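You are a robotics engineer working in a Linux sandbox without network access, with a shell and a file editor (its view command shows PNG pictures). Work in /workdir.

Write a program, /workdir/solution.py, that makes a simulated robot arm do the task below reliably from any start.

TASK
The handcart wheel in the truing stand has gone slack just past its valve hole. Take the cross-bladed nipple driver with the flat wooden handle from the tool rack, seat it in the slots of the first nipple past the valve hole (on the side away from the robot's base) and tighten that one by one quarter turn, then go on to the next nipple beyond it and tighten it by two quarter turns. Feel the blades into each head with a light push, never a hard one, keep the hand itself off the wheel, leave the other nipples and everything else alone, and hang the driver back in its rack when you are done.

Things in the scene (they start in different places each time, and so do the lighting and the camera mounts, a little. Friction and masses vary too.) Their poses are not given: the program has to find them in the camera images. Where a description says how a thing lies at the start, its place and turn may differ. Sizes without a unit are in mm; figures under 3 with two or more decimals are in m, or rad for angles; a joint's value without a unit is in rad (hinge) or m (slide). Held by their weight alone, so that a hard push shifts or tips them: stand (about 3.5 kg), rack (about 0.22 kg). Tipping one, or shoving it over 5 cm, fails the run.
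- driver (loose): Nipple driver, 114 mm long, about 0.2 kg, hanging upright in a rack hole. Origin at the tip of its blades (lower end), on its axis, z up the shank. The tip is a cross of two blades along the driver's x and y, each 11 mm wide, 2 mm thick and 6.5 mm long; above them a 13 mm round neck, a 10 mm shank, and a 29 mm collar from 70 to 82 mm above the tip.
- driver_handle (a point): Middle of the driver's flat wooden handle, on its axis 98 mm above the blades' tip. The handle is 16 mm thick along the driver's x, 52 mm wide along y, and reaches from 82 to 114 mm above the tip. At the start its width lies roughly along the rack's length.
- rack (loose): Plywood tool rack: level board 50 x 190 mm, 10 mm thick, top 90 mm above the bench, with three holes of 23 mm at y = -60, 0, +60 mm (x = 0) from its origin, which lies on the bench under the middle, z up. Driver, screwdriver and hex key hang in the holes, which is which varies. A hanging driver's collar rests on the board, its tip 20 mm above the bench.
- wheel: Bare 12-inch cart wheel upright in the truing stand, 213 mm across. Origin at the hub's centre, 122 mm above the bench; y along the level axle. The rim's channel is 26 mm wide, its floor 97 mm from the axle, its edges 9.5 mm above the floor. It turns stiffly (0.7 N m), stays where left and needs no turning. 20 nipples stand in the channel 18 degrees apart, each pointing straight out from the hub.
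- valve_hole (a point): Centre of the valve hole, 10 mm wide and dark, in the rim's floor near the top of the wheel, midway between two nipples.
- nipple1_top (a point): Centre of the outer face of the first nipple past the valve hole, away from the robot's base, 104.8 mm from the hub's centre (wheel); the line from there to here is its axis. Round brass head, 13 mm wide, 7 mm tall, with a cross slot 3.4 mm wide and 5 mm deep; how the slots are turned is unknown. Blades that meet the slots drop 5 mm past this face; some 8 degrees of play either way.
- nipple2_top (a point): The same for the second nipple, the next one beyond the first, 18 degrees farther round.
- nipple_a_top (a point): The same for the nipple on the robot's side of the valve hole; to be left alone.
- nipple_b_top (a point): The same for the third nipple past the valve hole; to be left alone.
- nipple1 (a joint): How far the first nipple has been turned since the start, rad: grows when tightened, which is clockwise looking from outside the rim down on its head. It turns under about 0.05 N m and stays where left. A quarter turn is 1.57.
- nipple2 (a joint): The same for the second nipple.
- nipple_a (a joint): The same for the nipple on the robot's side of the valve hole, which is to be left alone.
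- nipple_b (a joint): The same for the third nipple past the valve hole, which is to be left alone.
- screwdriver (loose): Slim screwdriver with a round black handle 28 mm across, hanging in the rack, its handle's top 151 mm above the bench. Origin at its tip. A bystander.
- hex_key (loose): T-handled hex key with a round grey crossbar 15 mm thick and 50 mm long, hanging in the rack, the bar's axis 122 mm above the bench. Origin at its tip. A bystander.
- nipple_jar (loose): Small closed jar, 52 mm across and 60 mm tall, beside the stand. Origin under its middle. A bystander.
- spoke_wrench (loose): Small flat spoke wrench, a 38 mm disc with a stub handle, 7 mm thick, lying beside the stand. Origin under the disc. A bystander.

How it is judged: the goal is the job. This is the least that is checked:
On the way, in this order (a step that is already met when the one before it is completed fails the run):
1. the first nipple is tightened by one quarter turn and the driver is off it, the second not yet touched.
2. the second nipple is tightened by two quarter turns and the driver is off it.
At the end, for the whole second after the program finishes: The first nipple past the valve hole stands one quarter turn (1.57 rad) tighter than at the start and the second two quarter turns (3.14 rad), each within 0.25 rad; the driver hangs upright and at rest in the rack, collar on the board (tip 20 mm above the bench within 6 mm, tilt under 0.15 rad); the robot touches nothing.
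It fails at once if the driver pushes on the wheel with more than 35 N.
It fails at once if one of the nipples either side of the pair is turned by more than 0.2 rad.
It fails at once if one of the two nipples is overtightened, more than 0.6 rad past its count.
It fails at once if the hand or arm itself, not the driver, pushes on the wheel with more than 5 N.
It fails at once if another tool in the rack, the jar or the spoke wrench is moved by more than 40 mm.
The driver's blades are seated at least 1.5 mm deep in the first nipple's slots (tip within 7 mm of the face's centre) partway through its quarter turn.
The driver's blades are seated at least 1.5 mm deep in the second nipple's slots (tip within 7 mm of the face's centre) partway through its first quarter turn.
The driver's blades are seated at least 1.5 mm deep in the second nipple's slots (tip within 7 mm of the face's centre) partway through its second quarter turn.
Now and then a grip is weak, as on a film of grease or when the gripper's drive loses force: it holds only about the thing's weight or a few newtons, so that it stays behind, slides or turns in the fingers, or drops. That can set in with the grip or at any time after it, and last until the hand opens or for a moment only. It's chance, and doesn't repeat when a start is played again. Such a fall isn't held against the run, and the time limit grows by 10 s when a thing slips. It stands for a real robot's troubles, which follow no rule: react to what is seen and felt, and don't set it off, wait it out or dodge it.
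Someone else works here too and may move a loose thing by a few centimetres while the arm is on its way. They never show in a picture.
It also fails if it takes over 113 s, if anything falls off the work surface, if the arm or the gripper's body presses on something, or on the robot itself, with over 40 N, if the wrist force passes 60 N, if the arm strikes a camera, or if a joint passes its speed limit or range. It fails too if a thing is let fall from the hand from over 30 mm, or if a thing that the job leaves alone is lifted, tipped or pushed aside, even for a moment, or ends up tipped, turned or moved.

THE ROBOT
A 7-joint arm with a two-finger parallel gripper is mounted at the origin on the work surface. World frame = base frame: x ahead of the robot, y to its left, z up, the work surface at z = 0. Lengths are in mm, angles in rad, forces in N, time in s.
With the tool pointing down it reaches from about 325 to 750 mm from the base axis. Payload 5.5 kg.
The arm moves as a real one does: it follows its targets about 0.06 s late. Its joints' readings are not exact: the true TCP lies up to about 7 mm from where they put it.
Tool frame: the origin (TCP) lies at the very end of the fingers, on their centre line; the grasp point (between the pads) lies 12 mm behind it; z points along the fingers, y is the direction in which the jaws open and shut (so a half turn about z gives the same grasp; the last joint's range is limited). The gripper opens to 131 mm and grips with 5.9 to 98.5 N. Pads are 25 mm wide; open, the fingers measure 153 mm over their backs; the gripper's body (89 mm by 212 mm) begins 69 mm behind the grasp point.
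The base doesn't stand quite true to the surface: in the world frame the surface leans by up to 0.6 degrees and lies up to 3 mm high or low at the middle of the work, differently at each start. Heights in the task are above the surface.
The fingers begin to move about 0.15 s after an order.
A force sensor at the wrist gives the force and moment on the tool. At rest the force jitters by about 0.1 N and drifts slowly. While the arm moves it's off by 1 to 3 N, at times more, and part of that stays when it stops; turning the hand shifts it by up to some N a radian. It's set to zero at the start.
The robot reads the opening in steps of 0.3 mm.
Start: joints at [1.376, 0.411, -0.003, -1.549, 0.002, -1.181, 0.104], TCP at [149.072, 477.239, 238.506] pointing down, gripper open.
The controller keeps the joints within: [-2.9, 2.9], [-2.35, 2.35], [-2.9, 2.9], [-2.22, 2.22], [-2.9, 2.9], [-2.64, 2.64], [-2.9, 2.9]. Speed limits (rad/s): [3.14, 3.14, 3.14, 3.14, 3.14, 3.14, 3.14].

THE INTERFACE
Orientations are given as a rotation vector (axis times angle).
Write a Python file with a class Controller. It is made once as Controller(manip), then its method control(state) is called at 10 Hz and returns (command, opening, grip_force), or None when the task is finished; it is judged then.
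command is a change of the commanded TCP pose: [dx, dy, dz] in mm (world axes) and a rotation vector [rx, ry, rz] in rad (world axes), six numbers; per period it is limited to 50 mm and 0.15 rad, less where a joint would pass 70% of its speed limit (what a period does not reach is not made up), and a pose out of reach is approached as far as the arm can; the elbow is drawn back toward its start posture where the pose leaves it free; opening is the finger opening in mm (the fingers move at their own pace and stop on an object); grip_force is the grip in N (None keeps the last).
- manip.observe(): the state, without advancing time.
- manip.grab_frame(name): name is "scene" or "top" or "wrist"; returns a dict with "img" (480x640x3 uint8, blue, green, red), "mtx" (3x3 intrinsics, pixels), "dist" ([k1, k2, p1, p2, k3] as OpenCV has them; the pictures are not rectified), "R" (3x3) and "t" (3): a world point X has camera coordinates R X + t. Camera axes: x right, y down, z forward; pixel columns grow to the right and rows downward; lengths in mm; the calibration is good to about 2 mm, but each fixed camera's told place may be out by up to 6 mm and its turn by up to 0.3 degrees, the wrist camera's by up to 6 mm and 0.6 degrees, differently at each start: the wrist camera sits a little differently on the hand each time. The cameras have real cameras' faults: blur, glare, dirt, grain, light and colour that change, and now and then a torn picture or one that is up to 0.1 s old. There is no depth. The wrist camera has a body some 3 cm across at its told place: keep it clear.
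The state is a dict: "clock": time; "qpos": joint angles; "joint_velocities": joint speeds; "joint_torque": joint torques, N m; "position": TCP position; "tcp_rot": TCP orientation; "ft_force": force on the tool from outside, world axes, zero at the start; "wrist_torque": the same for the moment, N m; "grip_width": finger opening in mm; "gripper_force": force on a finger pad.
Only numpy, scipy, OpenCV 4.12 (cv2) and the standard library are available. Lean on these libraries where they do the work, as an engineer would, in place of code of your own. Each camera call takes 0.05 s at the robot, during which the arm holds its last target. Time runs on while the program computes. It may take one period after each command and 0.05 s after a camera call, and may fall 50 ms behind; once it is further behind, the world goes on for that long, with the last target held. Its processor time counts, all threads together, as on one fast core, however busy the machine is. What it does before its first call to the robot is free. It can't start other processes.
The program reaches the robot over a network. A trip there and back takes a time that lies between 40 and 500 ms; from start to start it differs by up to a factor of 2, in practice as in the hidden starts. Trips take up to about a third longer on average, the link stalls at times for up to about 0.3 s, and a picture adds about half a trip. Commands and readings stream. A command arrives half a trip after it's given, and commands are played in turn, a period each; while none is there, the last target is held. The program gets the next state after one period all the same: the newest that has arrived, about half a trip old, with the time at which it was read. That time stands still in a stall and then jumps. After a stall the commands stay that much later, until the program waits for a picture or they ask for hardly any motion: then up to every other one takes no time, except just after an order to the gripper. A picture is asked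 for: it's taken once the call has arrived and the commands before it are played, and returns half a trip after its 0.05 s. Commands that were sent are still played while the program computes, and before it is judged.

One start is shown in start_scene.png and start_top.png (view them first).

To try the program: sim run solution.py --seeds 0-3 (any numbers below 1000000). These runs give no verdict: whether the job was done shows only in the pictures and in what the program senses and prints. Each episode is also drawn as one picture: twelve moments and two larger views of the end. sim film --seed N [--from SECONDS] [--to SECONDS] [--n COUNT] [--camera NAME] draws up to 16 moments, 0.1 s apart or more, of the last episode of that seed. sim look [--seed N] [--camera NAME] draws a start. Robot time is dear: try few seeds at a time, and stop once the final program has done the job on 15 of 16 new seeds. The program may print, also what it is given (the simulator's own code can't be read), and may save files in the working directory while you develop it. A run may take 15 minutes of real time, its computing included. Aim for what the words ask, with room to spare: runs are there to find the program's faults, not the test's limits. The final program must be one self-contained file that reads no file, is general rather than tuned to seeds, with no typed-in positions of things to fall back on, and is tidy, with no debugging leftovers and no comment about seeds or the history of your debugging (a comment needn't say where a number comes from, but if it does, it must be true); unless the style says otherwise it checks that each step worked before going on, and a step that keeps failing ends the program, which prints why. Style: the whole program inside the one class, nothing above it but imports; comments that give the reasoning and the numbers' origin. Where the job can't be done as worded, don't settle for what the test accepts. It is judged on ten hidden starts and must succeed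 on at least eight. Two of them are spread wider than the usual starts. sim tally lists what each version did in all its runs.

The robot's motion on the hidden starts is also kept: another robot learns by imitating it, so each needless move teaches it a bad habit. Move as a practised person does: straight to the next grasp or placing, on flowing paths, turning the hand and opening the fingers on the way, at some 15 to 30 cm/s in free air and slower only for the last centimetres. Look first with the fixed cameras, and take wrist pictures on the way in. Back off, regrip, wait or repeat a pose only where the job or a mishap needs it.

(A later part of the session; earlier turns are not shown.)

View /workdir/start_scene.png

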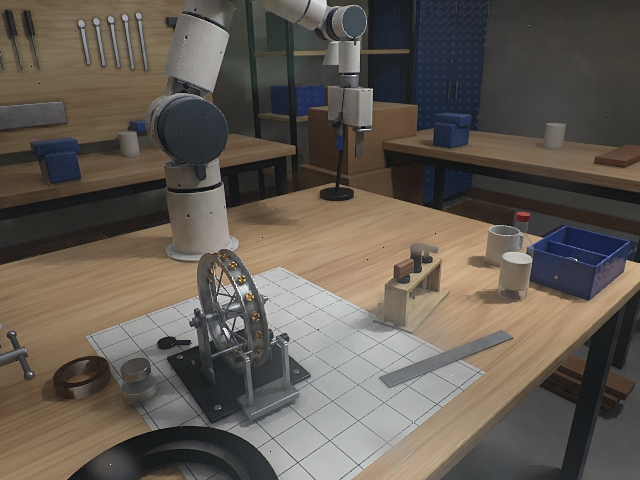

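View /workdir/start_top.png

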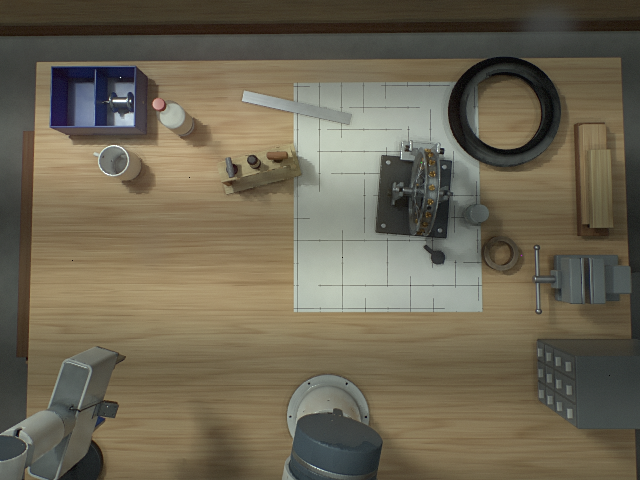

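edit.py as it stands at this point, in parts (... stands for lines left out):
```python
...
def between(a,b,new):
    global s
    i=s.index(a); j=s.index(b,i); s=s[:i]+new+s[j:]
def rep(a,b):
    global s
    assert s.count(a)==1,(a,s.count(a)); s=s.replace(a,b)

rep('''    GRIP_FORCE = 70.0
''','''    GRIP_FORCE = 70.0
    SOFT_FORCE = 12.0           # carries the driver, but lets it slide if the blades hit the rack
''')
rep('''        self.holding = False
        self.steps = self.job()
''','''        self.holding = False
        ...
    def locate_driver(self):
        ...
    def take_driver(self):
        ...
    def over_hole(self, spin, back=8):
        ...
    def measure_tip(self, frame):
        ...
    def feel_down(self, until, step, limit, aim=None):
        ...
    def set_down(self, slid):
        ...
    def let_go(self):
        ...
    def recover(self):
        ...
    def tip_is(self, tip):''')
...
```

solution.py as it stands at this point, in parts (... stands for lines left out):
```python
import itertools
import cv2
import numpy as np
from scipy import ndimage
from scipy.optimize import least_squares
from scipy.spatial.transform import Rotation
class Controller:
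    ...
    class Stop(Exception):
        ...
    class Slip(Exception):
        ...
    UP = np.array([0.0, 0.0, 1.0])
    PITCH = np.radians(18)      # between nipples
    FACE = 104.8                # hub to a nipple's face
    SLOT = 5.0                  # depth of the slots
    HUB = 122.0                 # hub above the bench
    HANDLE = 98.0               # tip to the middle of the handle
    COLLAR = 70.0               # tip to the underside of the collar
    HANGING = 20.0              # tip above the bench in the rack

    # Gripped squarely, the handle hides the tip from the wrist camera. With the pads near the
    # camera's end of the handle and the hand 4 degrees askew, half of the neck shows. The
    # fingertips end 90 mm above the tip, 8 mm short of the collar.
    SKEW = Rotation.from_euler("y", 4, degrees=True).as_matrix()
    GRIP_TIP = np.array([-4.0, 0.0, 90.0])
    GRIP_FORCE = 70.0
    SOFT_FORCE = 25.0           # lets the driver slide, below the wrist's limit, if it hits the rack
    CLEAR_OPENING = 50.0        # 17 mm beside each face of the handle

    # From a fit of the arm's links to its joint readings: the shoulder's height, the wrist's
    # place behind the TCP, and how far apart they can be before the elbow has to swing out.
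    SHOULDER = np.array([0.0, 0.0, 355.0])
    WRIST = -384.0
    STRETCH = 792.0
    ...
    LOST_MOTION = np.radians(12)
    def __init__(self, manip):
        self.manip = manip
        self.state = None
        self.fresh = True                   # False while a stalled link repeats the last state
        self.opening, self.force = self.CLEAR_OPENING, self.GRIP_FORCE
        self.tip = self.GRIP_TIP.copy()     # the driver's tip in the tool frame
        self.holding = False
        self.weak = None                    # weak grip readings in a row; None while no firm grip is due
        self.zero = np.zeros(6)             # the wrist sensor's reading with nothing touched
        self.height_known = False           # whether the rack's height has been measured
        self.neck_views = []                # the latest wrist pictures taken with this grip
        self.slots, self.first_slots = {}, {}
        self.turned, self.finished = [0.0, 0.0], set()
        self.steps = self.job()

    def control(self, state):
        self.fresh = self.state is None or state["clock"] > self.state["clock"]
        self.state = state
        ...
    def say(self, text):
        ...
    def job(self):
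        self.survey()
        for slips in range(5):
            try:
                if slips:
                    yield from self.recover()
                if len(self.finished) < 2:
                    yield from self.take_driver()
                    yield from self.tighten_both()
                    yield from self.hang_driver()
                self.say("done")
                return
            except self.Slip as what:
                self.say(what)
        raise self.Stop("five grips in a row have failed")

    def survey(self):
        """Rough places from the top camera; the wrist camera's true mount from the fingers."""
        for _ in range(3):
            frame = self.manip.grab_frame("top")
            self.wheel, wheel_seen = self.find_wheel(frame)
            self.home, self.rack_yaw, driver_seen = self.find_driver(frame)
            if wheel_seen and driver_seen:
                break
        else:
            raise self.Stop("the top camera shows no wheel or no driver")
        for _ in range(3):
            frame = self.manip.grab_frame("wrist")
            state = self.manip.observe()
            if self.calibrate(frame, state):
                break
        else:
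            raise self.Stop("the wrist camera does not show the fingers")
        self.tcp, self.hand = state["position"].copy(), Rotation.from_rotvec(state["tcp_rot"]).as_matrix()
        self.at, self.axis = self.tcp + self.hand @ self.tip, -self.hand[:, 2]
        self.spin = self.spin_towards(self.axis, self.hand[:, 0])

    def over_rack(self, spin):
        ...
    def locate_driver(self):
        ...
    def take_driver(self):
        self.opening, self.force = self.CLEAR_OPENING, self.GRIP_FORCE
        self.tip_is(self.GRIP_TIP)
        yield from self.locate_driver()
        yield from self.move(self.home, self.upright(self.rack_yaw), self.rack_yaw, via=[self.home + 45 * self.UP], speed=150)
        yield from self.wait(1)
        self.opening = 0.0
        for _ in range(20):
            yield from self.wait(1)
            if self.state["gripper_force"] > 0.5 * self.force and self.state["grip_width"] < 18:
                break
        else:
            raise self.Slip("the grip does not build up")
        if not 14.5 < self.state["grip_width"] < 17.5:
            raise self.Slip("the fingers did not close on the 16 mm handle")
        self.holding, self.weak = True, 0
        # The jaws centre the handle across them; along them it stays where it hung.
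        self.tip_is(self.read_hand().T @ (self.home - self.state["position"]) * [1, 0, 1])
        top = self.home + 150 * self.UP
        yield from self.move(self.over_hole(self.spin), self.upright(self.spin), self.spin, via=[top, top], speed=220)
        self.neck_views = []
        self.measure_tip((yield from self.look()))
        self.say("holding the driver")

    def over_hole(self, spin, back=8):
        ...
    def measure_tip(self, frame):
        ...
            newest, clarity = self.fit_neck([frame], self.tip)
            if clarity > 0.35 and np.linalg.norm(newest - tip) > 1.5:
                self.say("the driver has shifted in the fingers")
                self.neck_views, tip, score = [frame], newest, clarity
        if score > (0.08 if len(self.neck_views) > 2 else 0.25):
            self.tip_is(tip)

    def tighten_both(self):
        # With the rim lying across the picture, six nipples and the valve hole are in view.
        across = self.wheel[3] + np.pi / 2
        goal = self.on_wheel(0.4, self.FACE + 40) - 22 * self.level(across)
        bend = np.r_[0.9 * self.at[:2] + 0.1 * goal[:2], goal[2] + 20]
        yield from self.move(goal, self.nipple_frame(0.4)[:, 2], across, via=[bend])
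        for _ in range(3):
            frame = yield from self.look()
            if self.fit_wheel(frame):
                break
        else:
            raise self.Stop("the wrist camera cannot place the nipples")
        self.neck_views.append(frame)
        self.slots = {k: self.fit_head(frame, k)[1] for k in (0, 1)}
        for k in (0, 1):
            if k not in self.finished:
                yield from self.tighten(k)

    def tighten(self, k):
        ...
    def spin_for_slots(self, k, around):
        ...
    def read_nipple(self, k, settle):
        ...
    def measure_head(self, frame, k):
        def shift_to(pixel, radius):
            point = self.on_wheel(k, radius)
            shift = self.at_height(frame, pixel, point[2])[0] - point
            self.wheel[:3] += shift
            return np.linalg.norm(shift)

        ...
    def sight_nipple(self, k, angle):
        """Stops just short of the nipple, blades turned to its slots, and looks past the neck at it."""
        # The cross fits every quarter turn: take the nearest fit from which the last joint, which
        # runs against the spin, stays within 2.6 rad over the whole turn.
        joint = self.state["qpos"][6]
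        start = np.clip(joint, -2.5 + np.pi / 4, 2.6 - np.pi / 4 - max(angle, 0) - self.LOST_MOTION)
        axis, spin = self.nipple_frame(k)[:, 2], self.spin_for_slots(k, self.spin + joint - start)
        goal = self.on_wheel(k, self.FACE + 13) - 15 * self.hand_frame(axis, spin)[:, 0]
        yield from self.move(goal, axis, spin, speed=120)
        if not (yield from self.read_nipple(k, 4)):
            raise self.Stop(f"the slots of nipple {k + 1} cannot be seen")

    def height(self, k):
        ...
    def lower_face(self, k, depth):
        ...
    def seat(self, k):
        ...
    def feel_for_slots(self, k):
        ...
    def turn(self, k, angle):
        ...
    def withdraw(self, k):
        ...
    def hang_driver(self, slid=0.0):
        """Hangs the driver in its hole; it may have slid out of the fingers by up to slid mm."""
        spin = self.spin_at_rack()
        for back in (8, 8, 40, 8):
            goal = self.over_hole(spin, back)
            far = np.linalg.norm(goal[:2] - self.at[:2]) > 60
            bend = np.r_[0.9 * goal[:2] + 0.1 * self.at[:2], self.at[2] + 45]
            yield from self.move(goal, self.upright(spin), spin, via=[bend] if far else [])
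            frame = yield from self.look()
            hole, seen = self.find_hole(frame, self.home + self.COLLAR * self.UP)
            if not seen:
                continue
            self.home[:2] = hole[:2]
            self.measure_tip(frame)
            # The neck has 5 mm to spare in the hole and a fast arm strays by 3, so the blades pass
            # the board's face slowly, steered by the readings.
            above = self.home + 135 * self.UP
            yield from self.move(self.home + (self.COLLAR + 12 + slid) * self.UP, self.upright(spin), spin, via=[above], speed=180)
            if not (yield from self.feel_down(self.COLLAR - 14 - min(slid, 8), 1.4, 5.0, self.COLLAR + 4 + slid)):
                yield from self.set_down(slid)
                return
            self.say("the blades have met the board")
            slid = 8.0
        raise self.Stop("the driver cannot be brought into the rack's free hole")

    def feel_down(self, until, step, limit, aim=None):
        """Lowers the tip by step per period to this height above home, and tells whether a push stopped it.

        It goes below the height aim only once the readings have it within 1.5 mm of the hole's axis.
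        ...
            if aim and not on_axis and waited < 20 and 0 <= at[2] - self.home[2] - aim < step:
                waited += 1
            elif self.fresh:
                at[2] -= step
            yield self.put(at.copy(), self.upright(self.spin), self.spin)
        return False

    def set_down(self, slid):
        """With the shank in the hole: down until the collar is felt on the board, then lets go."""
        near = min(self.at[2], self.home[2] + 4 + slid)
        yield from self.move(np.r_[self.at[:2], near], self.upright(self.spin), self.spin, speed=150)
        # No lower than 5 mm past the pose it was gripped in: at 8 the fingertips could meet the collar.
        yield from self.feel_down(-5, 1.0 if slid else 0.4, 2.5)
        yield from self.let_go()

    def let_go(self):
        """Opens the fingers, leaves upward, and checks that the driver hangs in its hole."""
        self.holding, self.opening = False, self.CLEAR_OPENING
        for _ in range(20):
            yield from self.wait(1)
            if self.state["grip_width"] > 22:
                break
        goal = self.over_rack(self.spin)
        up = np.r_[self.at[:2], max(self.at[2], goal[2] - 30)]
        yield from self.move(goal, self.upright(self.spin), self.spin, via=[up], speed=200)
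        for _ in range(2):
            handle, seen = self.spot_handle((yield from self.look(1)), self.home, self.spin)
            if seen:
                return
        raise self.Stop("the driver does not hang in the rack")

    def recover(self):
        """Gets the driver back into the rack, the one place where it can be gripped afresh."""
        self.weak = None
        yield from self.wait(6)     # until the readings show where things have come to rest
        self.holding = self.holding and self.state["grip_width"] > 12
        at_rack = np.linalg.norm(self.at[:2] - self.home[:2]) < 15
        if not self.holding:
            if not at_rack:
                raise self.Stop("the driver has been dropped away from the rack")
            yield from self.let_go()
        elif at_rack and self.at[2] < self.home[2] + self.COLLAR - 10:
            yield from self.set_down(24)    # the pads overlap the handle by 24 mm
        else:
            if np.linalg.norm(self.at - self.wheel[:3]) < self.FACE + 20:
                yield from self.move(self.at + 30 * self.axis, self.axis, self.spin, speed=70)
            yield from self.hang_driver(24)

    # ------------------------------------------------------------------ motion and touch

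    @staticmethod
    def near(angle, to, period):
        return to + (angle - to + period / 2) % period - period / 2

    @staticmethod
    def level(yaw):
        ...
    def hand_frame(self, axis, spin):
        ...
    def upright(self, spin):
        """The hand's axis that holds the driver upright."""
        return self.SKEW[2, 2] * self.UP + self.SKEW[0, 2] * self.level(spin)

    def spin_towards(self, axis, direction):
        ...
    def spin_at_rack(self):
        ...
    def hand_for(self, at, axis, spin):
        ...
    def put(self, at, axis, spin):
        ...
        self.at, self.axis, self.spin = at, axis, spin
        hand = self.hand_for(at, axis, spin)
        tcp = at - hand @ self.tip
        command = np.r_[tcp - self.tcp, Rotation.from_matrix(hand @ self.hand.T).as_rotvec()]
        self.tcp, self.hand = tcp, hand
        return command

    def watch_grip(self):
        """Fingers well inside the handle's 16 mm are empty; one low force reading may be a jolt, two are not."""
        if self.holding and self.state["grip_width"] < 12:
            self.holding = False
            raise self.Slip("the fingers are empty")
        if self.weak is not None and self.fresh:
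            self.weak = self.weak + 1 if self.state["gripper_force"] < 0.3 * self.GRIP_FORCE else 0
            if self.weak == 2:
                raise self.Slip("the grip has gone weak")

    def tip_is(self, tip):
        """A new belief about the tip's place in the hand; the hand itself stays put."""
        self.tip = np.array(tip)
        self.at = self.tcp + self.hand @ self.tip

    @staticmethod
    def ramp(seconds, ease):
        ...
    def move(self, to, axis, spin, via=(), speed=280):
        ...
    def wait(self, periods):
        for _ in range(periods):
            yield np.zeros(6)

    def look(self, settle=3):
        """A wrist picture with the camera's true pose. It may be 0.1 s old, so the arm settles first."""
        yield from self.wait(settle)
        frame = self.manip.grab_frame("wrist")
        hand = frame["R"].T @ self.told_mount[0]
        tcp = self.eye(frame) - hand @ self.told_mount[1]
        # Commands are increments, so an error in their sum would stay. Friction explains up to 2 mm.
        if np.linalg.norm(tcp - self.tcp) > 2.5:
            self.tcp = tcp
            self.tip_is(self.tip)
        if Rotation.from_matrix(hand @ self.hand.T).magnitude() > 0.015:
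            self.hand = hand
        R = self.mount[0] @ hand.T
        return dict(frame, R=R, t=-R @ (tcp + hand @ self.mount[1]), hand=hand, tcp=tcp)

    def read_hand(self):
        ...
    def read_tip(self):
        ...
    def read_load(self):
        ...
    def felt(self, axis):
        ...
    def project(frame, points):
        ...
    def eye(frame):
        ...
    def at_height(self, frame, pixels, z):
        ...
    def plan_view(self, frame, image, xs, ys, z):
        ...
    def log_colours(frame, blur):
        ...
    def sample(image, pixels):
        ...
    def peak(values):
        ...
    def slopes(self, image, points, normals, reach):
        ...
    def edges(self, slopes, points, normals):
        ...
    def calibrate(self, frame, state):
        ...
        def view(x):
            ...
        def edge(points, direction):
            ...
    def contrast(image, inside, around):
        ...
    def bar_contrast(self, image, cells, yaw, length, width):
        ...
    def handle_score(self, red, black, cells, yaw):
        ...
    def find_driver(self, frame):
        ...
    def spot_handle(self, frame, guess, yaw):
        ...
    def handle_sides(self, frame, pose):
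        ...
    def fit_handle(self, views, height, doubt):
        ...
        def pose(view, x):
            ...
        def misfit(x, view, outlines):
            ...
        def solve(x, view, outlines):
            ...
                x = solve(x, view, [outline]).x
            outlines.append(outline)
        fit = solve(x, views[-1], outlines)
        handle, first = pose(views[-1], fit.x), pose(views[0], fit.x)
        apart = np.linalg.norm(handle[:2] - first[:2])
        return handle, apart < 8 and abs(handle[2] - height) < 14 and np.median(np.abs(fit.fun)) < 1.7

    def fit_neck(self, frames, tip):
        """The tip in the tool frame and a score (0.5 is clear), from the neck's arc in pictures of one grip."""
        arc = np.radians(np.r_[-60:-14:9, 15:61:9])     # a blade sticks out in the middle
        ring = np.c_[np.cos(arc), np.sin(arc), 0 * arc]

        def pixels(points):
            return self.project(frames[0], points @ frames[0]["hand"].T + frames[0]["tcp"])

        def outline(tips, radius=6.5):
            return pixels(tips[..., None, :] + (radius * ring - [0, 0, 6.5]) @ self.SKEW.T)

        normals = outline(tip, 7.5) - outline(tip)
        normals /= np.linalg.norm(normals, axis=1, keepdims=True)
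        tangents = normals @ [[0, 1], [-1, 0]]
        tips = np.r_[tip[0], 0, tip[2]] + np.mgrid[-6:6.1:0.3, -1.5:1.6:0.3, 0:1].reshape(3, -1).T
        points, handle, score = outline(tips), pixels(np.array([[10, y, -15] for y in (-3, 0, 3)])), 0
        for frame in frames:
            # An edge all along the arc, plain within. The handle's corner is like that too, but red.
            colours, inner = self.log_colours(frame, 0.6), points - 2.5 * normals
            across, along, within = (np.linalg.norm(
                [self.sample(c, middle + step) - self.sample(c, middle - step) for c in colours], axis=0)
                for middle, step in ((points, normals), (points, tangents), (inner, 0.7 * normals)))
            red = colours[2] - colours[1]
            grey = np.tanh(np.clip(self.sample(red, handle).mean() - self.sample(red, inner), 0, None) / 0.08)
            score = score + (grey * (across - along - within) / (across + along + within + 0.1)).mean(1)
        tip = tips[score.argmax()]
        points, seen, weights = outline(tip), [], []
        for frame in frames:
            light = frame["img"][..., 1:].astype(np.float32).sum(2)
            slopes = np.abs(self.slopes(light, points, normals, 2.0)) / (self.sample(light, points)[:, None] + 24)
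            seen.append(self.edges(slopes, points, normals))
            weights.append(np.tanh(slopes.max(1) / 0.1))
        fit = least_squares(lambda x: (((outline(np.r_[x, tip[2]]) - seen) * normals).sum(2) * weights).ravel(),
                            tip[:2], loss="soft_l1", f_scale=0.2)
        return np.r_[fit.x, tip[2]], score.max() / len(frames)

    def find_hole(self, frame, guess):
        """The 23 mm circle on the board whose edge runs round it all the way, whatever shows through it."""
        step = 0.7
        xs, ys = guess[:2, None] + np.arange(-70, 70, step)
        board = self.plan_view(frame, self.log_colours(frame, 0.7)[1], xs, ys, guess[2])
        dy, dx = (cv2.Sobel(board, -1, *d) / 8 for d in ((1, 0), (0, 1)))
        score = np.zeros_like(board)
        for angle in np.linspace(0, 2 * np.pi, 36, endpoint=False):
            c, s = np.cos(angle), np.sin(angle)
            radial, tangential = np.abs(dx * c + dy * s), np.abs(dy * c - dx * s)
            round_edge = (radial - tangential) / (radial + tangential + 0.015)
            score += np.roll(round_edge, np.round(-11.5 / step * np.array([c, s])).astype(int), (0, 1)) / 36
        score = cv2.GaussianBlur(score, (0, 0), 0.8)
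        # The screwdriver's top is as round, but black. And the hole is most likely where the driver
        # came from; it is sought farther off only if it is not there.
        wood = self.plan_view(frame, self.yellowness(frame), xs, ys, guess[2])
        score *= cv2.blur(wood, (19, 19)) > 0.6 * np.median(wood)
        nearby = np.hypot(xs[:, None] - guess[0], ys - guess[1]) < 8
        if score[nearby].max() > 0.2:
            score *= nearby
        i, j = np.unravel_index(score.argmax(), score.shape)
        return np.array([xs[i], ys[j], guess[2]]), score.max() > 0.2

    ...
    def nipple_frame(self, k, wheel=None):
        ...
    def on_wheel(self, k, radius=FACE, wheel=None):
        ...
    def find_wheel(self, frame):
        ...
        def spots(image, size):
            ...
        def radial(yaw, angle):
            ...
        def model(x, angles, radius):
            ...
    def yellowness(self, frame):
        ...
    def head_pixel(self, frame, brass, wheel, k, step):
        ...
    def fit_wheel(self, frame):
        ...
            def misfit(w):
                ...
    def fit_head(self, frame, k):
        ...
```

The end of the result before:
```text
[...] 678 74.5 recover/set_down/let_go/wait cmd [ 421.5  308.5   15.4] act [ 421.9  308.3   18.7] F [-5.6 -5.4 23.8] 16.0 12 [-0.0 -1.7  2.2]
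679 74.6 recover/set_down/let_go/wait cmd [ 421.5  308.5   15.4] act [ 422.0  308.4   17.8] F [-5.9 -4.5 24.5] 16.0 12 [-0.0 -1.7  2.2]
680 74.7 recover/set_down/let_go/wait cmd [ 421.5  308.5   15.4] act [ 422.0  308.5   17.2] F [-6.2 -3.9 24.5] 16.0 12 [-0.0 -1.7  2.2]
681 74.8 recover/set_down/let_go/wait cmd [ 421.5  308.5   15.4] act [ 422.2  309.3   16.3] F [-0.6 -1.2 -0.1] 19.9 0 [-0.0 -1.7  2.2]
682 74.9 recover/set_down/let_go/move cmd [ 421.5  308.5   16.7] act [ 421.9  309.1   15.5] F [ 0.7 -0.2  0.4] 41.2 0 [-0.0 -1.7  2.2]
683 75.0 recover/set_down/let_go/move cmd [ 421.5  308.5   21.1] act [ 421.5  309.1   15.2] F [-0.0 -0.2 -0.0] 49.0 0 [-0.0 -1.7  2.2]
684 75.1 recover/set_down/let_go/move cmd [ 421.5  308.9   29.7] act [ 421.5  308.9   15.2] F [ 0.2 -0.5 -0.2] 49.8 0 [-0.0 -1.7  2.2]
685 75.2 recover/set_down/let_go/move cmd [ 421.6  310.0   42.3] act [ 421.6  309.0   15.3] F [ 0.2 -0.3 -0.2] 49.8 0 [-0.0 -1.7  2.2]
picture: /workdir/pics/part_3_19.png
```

```bash
cd /workdir && sim film --seed 19 --from 74.0 --to 76.2 --n 16 --camera wrist
```

View /workdir/pics/part_4_19.png

```text
picture: /workdir/pics/part_4_19.png
```

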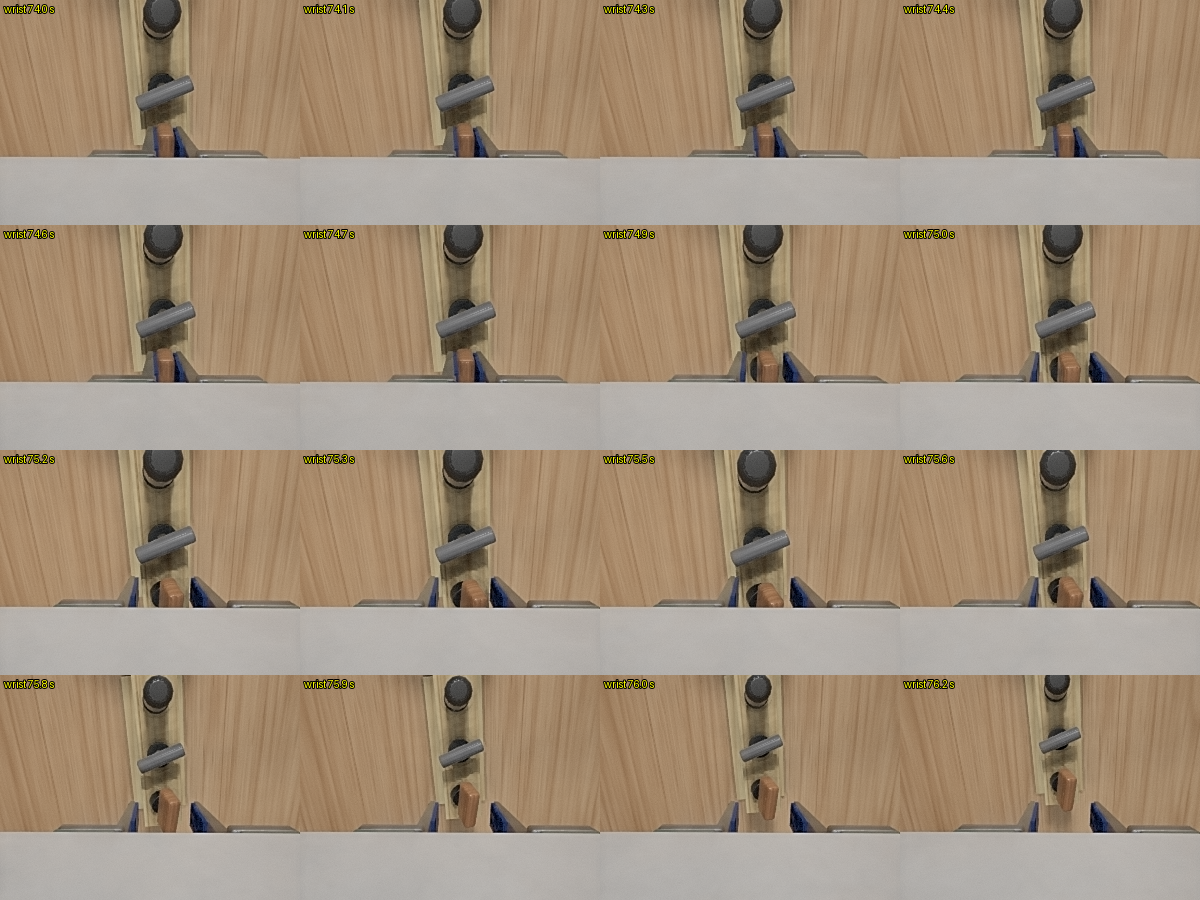

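```bash
cd /workdir && python3 - <<'E'
import pickle,glob,numpy as np,cv2
from solution import Controller as C
np.set_printoptions(precision=1,suppress=True)
c=C(None); ims=[]; c.state={'clock':0}
for f in sorted(glob.glob('d/r_*.pkl')):
    log,pics=pickle.load(open(f,'rb'))
    for p in pics:
        if 'tip' in p and p['where'].startswith(('hang','rec')) and log[p['i']-1]['grip_width']>30:
            spin=log[p['i']-1]['spin']; h,ok=c.spot_handle(p,p['home'],spin); h2,ok2=c.fit_handle([(p,h)],h[2],.3)
            d=h2[:2]-p['home'][:2]; d=np.array([d@c.level(spin)[:2],d@c.level(spin+np.pi/2)[:2]])
            print(f,d,ok,ok2)
            im=cv2.resize(p['img'][160:310,280:400],None,fx=2.4,fy=2.4,interpolation=cv2.INTER_CUBIC); im=(255*(im/255.)**.7).astype(np.uint8)
            cv2.putText(im,f[4:-4],(2,14),0,.5,(0,0,255)); ims.append(im)
while len(ims)%6: ims.append(ims[0]*0)
cv2.imwrite('z2.png',np.vstack([np.hstack(ims[i:i+6]) for i in range(0,len(ims),6)]))
E
```

View /workdir/z2.png

```text
d/r_100.pkl [-3.4  2.4] True True
d/r_2359.pkl [-0.4  0.7] True True
d/r_2550.pkl [0.7 1.4] True True
d/r_2641.pkl [2.4 0.8] True True
d/r_3343.pkl [-5.4 -0.4] True True
d/r_3971.pkl [-3.5  0.4] True True
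d/r_408.pkl [2.8 0.3] True True
d/r_437.pkl [-0.3  0.9] True True
d/r_543.pkl [1.5 2.4] True True
d/r_6168.pkl [-0.9  1.9] True True
d/r_6844.pkl [ 1.  -1.2] True True
d/r_7553.pkl [-0.4  1.3] True True
d/r_7553.pkl [-4.7 -6.5] True True
d/r_8044.pkl [-3.3 -0. ] True True
d/r_9442.pkl [-4.  -0.7] True True
```

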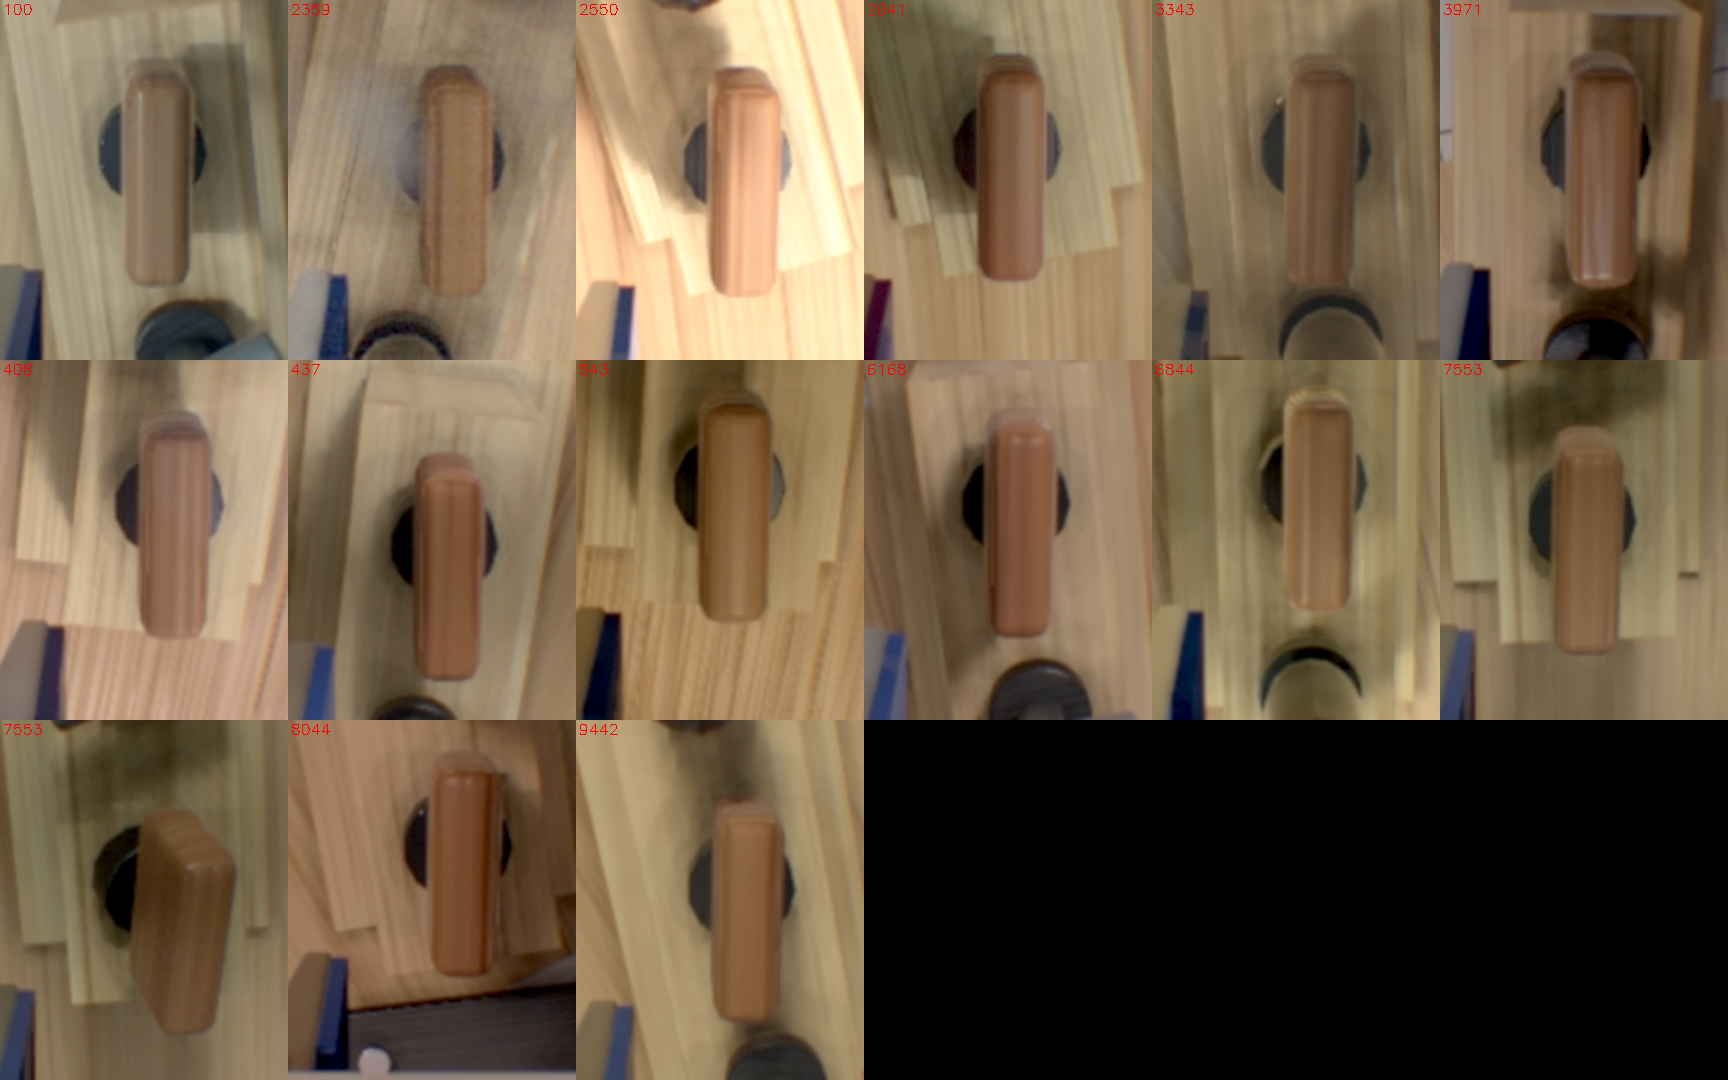

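```bash
cd /workdir && cat > edit7.py <<'E'
exec(open('edit.py').read().split("rep('''    GRIP_FORCE")[0])
rep('''    SKEW = Rotation.from_euler("y", 4, degrees=True).as_matrix()
''','''    SKEW = np.radians(4)
''')
rep('''        self.holding = False
        self.weak = None                    # weak grip readings in a row; None while no firm grip is due
''','''        self.skew = self.SKEW               # the driver's tilt in the hand, tip toward the camera
        self.holding = False
        self.weak = None                    # weak readings of this grip; None while no firm grip is due
        self.hangs_true = False             # whether the driver was seen to hang upright when let go
''')
between('        for slips in range(5):','    def survey','''        slipped = False
        for _ in range(5):
            try:
                if slipped:
                    yield from self.recover()
                if len(self.finished) < 2 or not self.hangs_true:
                    yield from self.take_driver()
                    if len(self.finished) < 2:
                        yield from self.tighten_both()
                    yield from self.hang_driver()
                if self.hangs_true:
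                    self.say("done")
                    return
                slipped = False
            except self.Slip as what:
                self.say(what)
                slipped = True
        raise self.Stop("five grips in a row have gone wrong")

''')
rep('''        self.opening, self.force = self.CLEAR_OPENING, self.GRIP_FORCE
        self.tip_is(self.GRIP_TIP)
''','''        self.opening, self.force, self.skew = self.CLEAR_OPENING, self.GRIP_FORCE, self.SKEW
        self.tip_is(self.GRIP_TIP)
''')
rep('''        self.measure_tip((yield from self.look()))
        self.say("holding the driver")
''','''        if not self.measure_tip_at_rack((yield from self.look())):
            raise self.Slip("the driver sits crooked in the fingers")
        self.say("holding the driver")
''')
rep('''    def tighten_both(self):''','''    def measure_tip_at_rack(self, frame):
        """Against the bare board a driver that has swung about the pads is found too. False if it has."""
        tip, clarity = self.fit_neck([frame], self.GRIP_TIP, beyond=32)
        swing = tip[0] - self.GRIP_TIP[0]
        # Ordinary grips scatter by 5 mm. The pads' middle is 12 mm behind the fingertips.
        if clarity > 0.35 and swing > 7:
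            lever = self.GRIP_TIP[2] + 12
            self.skew = self.SKEW + np.arcsin(swing / lever)
            self.tip_is([tip[0], tip[1], lever * np.cos(self.skew - self.SKEW) - 12])
            return False
        self.measure_tip(frame)
        return True

    def tighten_both(self):''')
rep('''            self.home[:2] = hole[:2]
            self.measure_tip(frame)
''','''            self.home[:2] = hole[:2]
            self.measure_tip_at_rack(frame)
''')
rep('''            raise self.Stop(f"the slots of nipple {k + 1} cannot be seen")''','''            raise self.Slip(f"the slots of nipple {k + 1} cannot be seen; the driver may have swung over them")''')
rep('''            point = self.on_wheel(k, radius)
            shift = self.at_height(frame, pixel, point[2])[0] - point
''','''            point, axis, eye = self.on_wheel(k, radius), self.nipple_frame(k)[:, 2], self.eye(frame)
            ray = self.at_height(frame, pixel, point[2])[0] - eye
            shift = eye + ray * ((point - eye) @ axis) / (ray @ axis) - point
''')
rep("return self.SKEW[2, 2] * self.UP + self.SKEW[0, 2] * self.level(spin)","return np.cos(self.skew) * self.UP + np.sin(self.skew) * self.level(spin)")
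rep("def fit_neck(self, frames, tip):","def fit_neck(self, frames, tip, beyond=6):")
rep('''from the neck's arc in pictures of one grip."""''','''from the neck's arc in pictures of one grip.

        It is sought from 6 mm short of the given tip, where the handle hides it, to beyond mm past it.
        """''')
rep("(radius * ring - [0, 0, 6.5]) @ self.SKEW.T)","Rotation.from_euler(\"y\", self.skew).apply(radius * ring - [0, 0, 6.5]))")
rep("np.mgrid[-6:6.1:0.3,","np.mgrid[-6:beyond:0.3,")
rep('''            if not (yield from self.feel_down(self.COLLAR - 14 - min(slid, 8), 1.4, 5.0, self.COLLAR + 4 + slid)):
                yield from self.set_down(slid)
                return
            self.say("the blades have met the board")
            slid = 8.0
        raise self.Stop("the driver cannot be brought into the rack's free hole")
''','''            if not (yield from self.feel_down(self.COLLAR - 14 - min(slid, 8), 1.4, 5.0, self.COLLAR + 4 + slid)):
                break
            self.say("the blades have met the board")
            slid = 8.0
        else:
            raise self.Stop("the driver cannot be brought into the rack's free hole")
        yield from self.move(np.r_[self.at[:2], self.home[2] + 3.5 + slid], self.upright(spin), spin, speed=150)
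        # No lower than 5 mm past the pose it was gripped in: at 8 the fingertips could meet the collar.
        yield from self.feel_down(-5, 0.5 if slid else 0.35, 2.5)
        yield from self.let_go()
''')
between('    def set_down(self','    def let_go','')
rep('''        self.holding, self.opening = False, self.CLEAR_OPENING
''','''        self.holding, self.weak, self.opening = False, None, self.CLEAR_OPENING
''')
rep('''        goal = self.over_rack(self.spin)
''','''        self.skew = self.SKEW
        self.tip_is(self.GRIP_TIP)
        goal = self.over_rack(self.spin)
''')
rep('''            if seen:
                return
        raise self.Stop("the driver does not hang in the rack")
''','''            if seen:
                break
        else:
            raise self.Stop("the driver does not hang in the rack")
        # Upright, the handle is seen up to 5 mm off the hole; with the collar's edge sunk in it, 8 or more.
        self.hangs_true = np.linalg.norm(handle[:2] - self.home[:2]) < 7.5
''')
between('''        self.weak = None
        yield from self.wait(6)''','    # ------------------------------------------------------------------ motion','''        self.weak = None
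        if self.holding:
            if np.linalg.norm(self.at - self.wheel[:3]) < self.FACE + 30:
                yield from self.move(self.at + 30 * self.axis, self.axis, self.spin, speed=100)
            yield from self.hang_driver(slid=22)    # a little more, and it would have left the pads
        elif np.linalg.norm(self.at[:2] - self.home[:2]) < 15:
            yield from self.let_go()
        else:
            raise self.Stop("the driver has been dropped away from the rack")

''')
between('    def watch_grip(self','    def tip_is','''    def watch_grip(self):
        """Fingers well inside the handle's 16 mm are empty. Weak readings are counted for the next look."""
        if self.holding and self.state["grip_width"] < 12:
            self.holding = False
            raise self.Slip("the fingers are empty")
        if self.weak is not None and self.fresh and self.state["gripper_force"] < 0.3 * self.GRIP_FORCE:
            self.weak += 1

''')
rep('''        yield from self.wait(settle)
        frame = self.manip.grab_frame("wrist")
''','''        yield from self.wait(settle)
        # A slide along the driver's axis hardly shows in a picture, so a grip that has been weak
        # is not trusted again. Here the driver is clear of everything and can be taken back.
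        if self.weak:
            raise self.Slip("the grip has been weak")
        frame = self.manip.grab_frame("wrist")
''')
rep('''        for _ in range(periods):
            yield np.zeros(6)''','''        for _ in range(periods):
            self.watch_grip()
            yield np.zeros(6)''')
rep('''it is sought farther off only if it is not there.''','''one farther off has to be much clearer.''')
rep('''        nearby = np.hypot(xs[:, None] - guess[0], ys - guess[1]) < 8
        if score[nearby].max() > 0.2:
            score *= nearby
''','''        score *= np.where(np.hypot(xs[:, None] - guess[0], ys - guess[1]) < 8, 1, 0.65)
''')
rep("score.max() > 0.2\n","score.max() > 0.18\n")
rep('''            handle, seen = self.spot_handle((yield from self.look(1)), self.home, self.spin)''','''            handle, seen = self.spot_handle((yield from self.look(2)), self.home, self.spin)''')
open('solution.py','w').write(s)
E
python3 edit7.py; cat >> tn.py <<'E'
    for p in ps:
        if p['where'].startswith(('hang','take','rec')):
            t,sc=c.fit_neck([p],c.GRIP_TIP,32); print('    wide',t,'%.2f'%sc)
E
python3 tn.py 2>&1 | grep -v -i -E "warn|R=np"
```

```text
d/r_100.pkl single wrong scores [np.float32(0.11)] 3: [ 0.06 -0.08] 0.29
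    hole [ 1.40  0.00] True [ 1.80 -0.20] True
    hole [ 0.70  1.40] True [ 0.40  1.20] True
    heads  0.9/0.35/0 0.5/0.06/0 1.4/0.04/0 0.9/0.12/0
    wide [-5.18 -0.38 90.00] 0.54
    wide [-5.18 -0.24 90.00] 0.55
d/r_2359.pkl single wrong scores [np.float32(0.3), np.float32(0.06)] 3: [ 0.05 -0.18] 0.31
    hole [ 0.00 -1.40] True [-0.30 -1.60] True
    hole [ 0.70 -0.70] True [ 0.40 -0.90] True
    heads  1.3/0.10/0 1.1/0.09/0 1.2/0.26/0 0.5/0.23/0
    wide [-4.30 -0.27 90.00] 0.42
    wide [  9.67   1.34  90.00] 0.13
d/r_2550.pkl single wrong scores [] 3: [ 0.16 -0.10] 0.39
    hole [-1.40  0.00] True [-1.70  0.50] True
    hole [ 1.40  0.70] True [ 1.10  0.50] True
    heads  1.6/0.28/0 2.2/0.04/0 3.9/0.06/0 3.0/0.09/0
    wide [-3.64 -0.80 90.00] 0.60
    wide [-3.70 -0.71 90.00] 0.62
d/r_2641.pkl single wrong scores [np.float32(0.18)] 3: [ 0.21  0.01] 0.46
    hole [-1.40 -0.70] True [-1.00 -0.90] True
    hole [ 0.00  0.00] True [-0.30 -0.20] True
    heads  0.3/0.02/0 0.6/0.02/0 0.5/0.40/0 0.5/0.30/0
    wide [-3.09 -0.41 90.00] 0.54
    wide [-3.08 -0.41 90.00] 0.58
d/r_2805.pkl single wrong scores [np.float32(0.13), np.float32(0.08)] 3: [ 0.28 -0.12] 0.45
    hole [ 2.10  0.70] True [ 1.80  0.50] True
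    heads  0.9/0.20/0 2.1/1.11/0 3.9/0.14/0 1.0/0.20/0 1.2/0.13/0 8.9/0.12/0 4.1/0.13/0 nan/0.07/2
    wide [-5.16  0.21 90.00] 0.63
d/r_3343.pkl single wrong scores [np.float32(0.53)] 3: [ 0.20 -0.09] 0.36
    hole [ 0.70  2.10] True [ 0.40  1.90] True
    hole [ 0.00  2.80] True [ 0.40  2.60] True
    hole [ 0.70  0.70] True [ 1.10  0.50] True
    heads  0.8/0.08/0 1.2/0.07/0 1.9/0.44/0 0.4/0.23/0
    wide [-1.56 -0.41 90.00] 0.47
    wide [-1.54 -0.37 90.00] 0.55
    wide [ 4.93 -0.53 90.00] 0.55
d/r_3971.pkl single wrong scores [] 3: [-0.08 -0.02] 0.27
    hole [ 1.40  2.10] True [ 1.10  1.90] True
    hole [ 2.80  1.40] True [ 3.20  1.20] True
    heads  1.2/0.09/0 0.5/0.05/0 0.2/0.15/0 1.0/0.26/0
    wide [-3.02  0.08 90.00] 0.44
    wide [-3.03  0.12 90.00] 0.28
d/r_408.pkl single wrong scores [] 3: [ 0.14  0.11] 0.40
    hole [-0.70  0.00] True [-0.30  0.50] True
    hole [ 0.70 -2.80] True [ 0.40 -3.00] True
    heads  0.3/0.10/0 1.7/0.05/0 1.4/0.20/0 2.1/0.28/0
    wide [-4.38 -0.50 90.00] 0.57
    wide [-4.40 -0.42 90.00] 0.58
d/r_437.pkl single wrong scores [np.float32(0.25), np.float32(0.2)] 3: [-0.02  0.01] 0.41
    hole [ 1.40 -2.80] True [ 1.80 -2.30] True
    hole [ 0.00 -2.80] True [ 0.40 -3.00] True
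    heads  0.5/0.05/0 0.3/0.07/0 0.7/0.84/0 0.2/1.04/0 0.4/0.41/0 0.6/0.96/0
    wide [-8.77 -0.06 90.00] 0.58
    wide [-8.83 -0.01 90.00] 0.61
d/r_4926.pkl single wrong scores [np.float32(0.47), np.float32(-0.01)] 3: [-0.05  0.03] 0.46
    hole [-0.70 -2.10] True [-1.00 -1.60] True
    hole [ 0.00  2.10] True [ 0.40  1.20] True
    hole [-35.00  56.70] True [-35.30  56.50] True
    hole [-14.70  44.10] True [-15.00  44.60] True
    hole [-37.80  50.40] True [-34.60  50.90] True
    heads  1.0/0.07/0 1.3/0.05/0 0.1/0.30/0 1.2/0.22/0
    wide [-6.11 -0.11 90.00] 0.61
    wide [-6.06 -0.02 90.00] 0.57
    wide [-10.10   0.37  90.00] 0.40
    wide [  9.22   0.65  90.00] 0.30
    wide [ 4.76 -0.68 90.00] 0.18
d/r_543.pkl single wrong scores [np.float32(0.09)] 3: [-0.11 -0.36] 0.21
    hole [-0.70  4.90] True [-1.00  5.40] True
    hole [-1.40  5.60] True [-1.00  5.40] True
    heads  0.3/0.15/0 0.8/0.06/0 0.7/0.12/0 1.4/0.20/0
    wide [  0.33   0.03  90.00] 0.46
    wide [  0.37   0.11  90.00] 0.41
d/r_6168.pkl single wrong scores [] 3: [-0.19 -0.01] 0.43
    hole [ 0.70  2.80] True [ 1.10  3.30] True
    hole [-0.70  2.80] True [-0.30  2.60] True
    heads  0.8/0.20/0 1.0/0.07/0 1.0/0.14/0 0.7/0.25/0
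    wide [-0.55 -0.38 90.00] 0.58
    wide [-0.50 -0.26 90.00] 0.43
d/r_6844.pkl single wrong scores [np.float32(0.21), np.float32(0.06)] 3: [-0.05 -0.34] 0.10
    hole [ 1.40  3.50] True [ 1.10  4.00] True
    hole [ 0.70  4.90] True [ 1.10  4.70] True
    heads  0.3/0.15/0 0.5/0.06/0 1.2/0.15/0 0.6/0.20/0
    wide [-1.27 -0.31 90.00] 0.22
    wide [-5.34  0.92 90.00] 0.05
d/r_7553.pkl single wrong scores [np.float32(0.05), np.float32(0.21), np.float32(-0.01), np.float32(-0.08), np.float32(-0.05), np.float32(-0.08)] 3: [ 0.03  0.02] 0.13
    hole [ 0.00 -0.70] True [ 0.40 -0.90] True
    hole [ 0.70 -4.20] True [ 1.10 -3.70] True
    hole [  1.40 -16.10] True [  1.80 -16.30] True
    heads  0.6/0.07/0 1.2/0.05/0 1.0/0.05/0 0.9/0.05/0 1.1/0.05/0 0.1/0.05/0 nan/nan/4 nan/nan/4 nan/nan/4
    wide [-5.30 -0.42 90.00] 0.20
    wide [-5.12 -0.24 90.00] 0.54
    wide [ 5.45 -0.69 90.00] 0.06
d/r_8044.pkl single wrong scores [] 3: [ 0.05 -0.18] 0.37
    hole [ 1.40  3.50] True [ 1.10  4.00] True
    hole [ 1.40  4.20] True [ 1.10  4.00] True
    heads  1.5/0.20/0 1.4/0.08/0 0.8/0.23/0 0.3/0.12/0
    wide [-1.54  0.01 90.00] 0.54
    wide [-1.52  0.01 90.00] 0.47
d/r_9442.pkl single wrong scores [np.float32(0.11)] 3: [ 0.02 -0.16] 0.29
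    hole [ 0.70  0.00] True [ 0.40 -0.20] True
    hole [ 0.70  0.70] True [ 0.40  0.50] True
    heads  1.2/0.20/0 1.2/0.10/0 1.2/0.10/0 1.6/0.17/0
    wide [-4.48  0.29 90.00] 0.57
    wide [-4.48  0.28 90.00] 0.57
```

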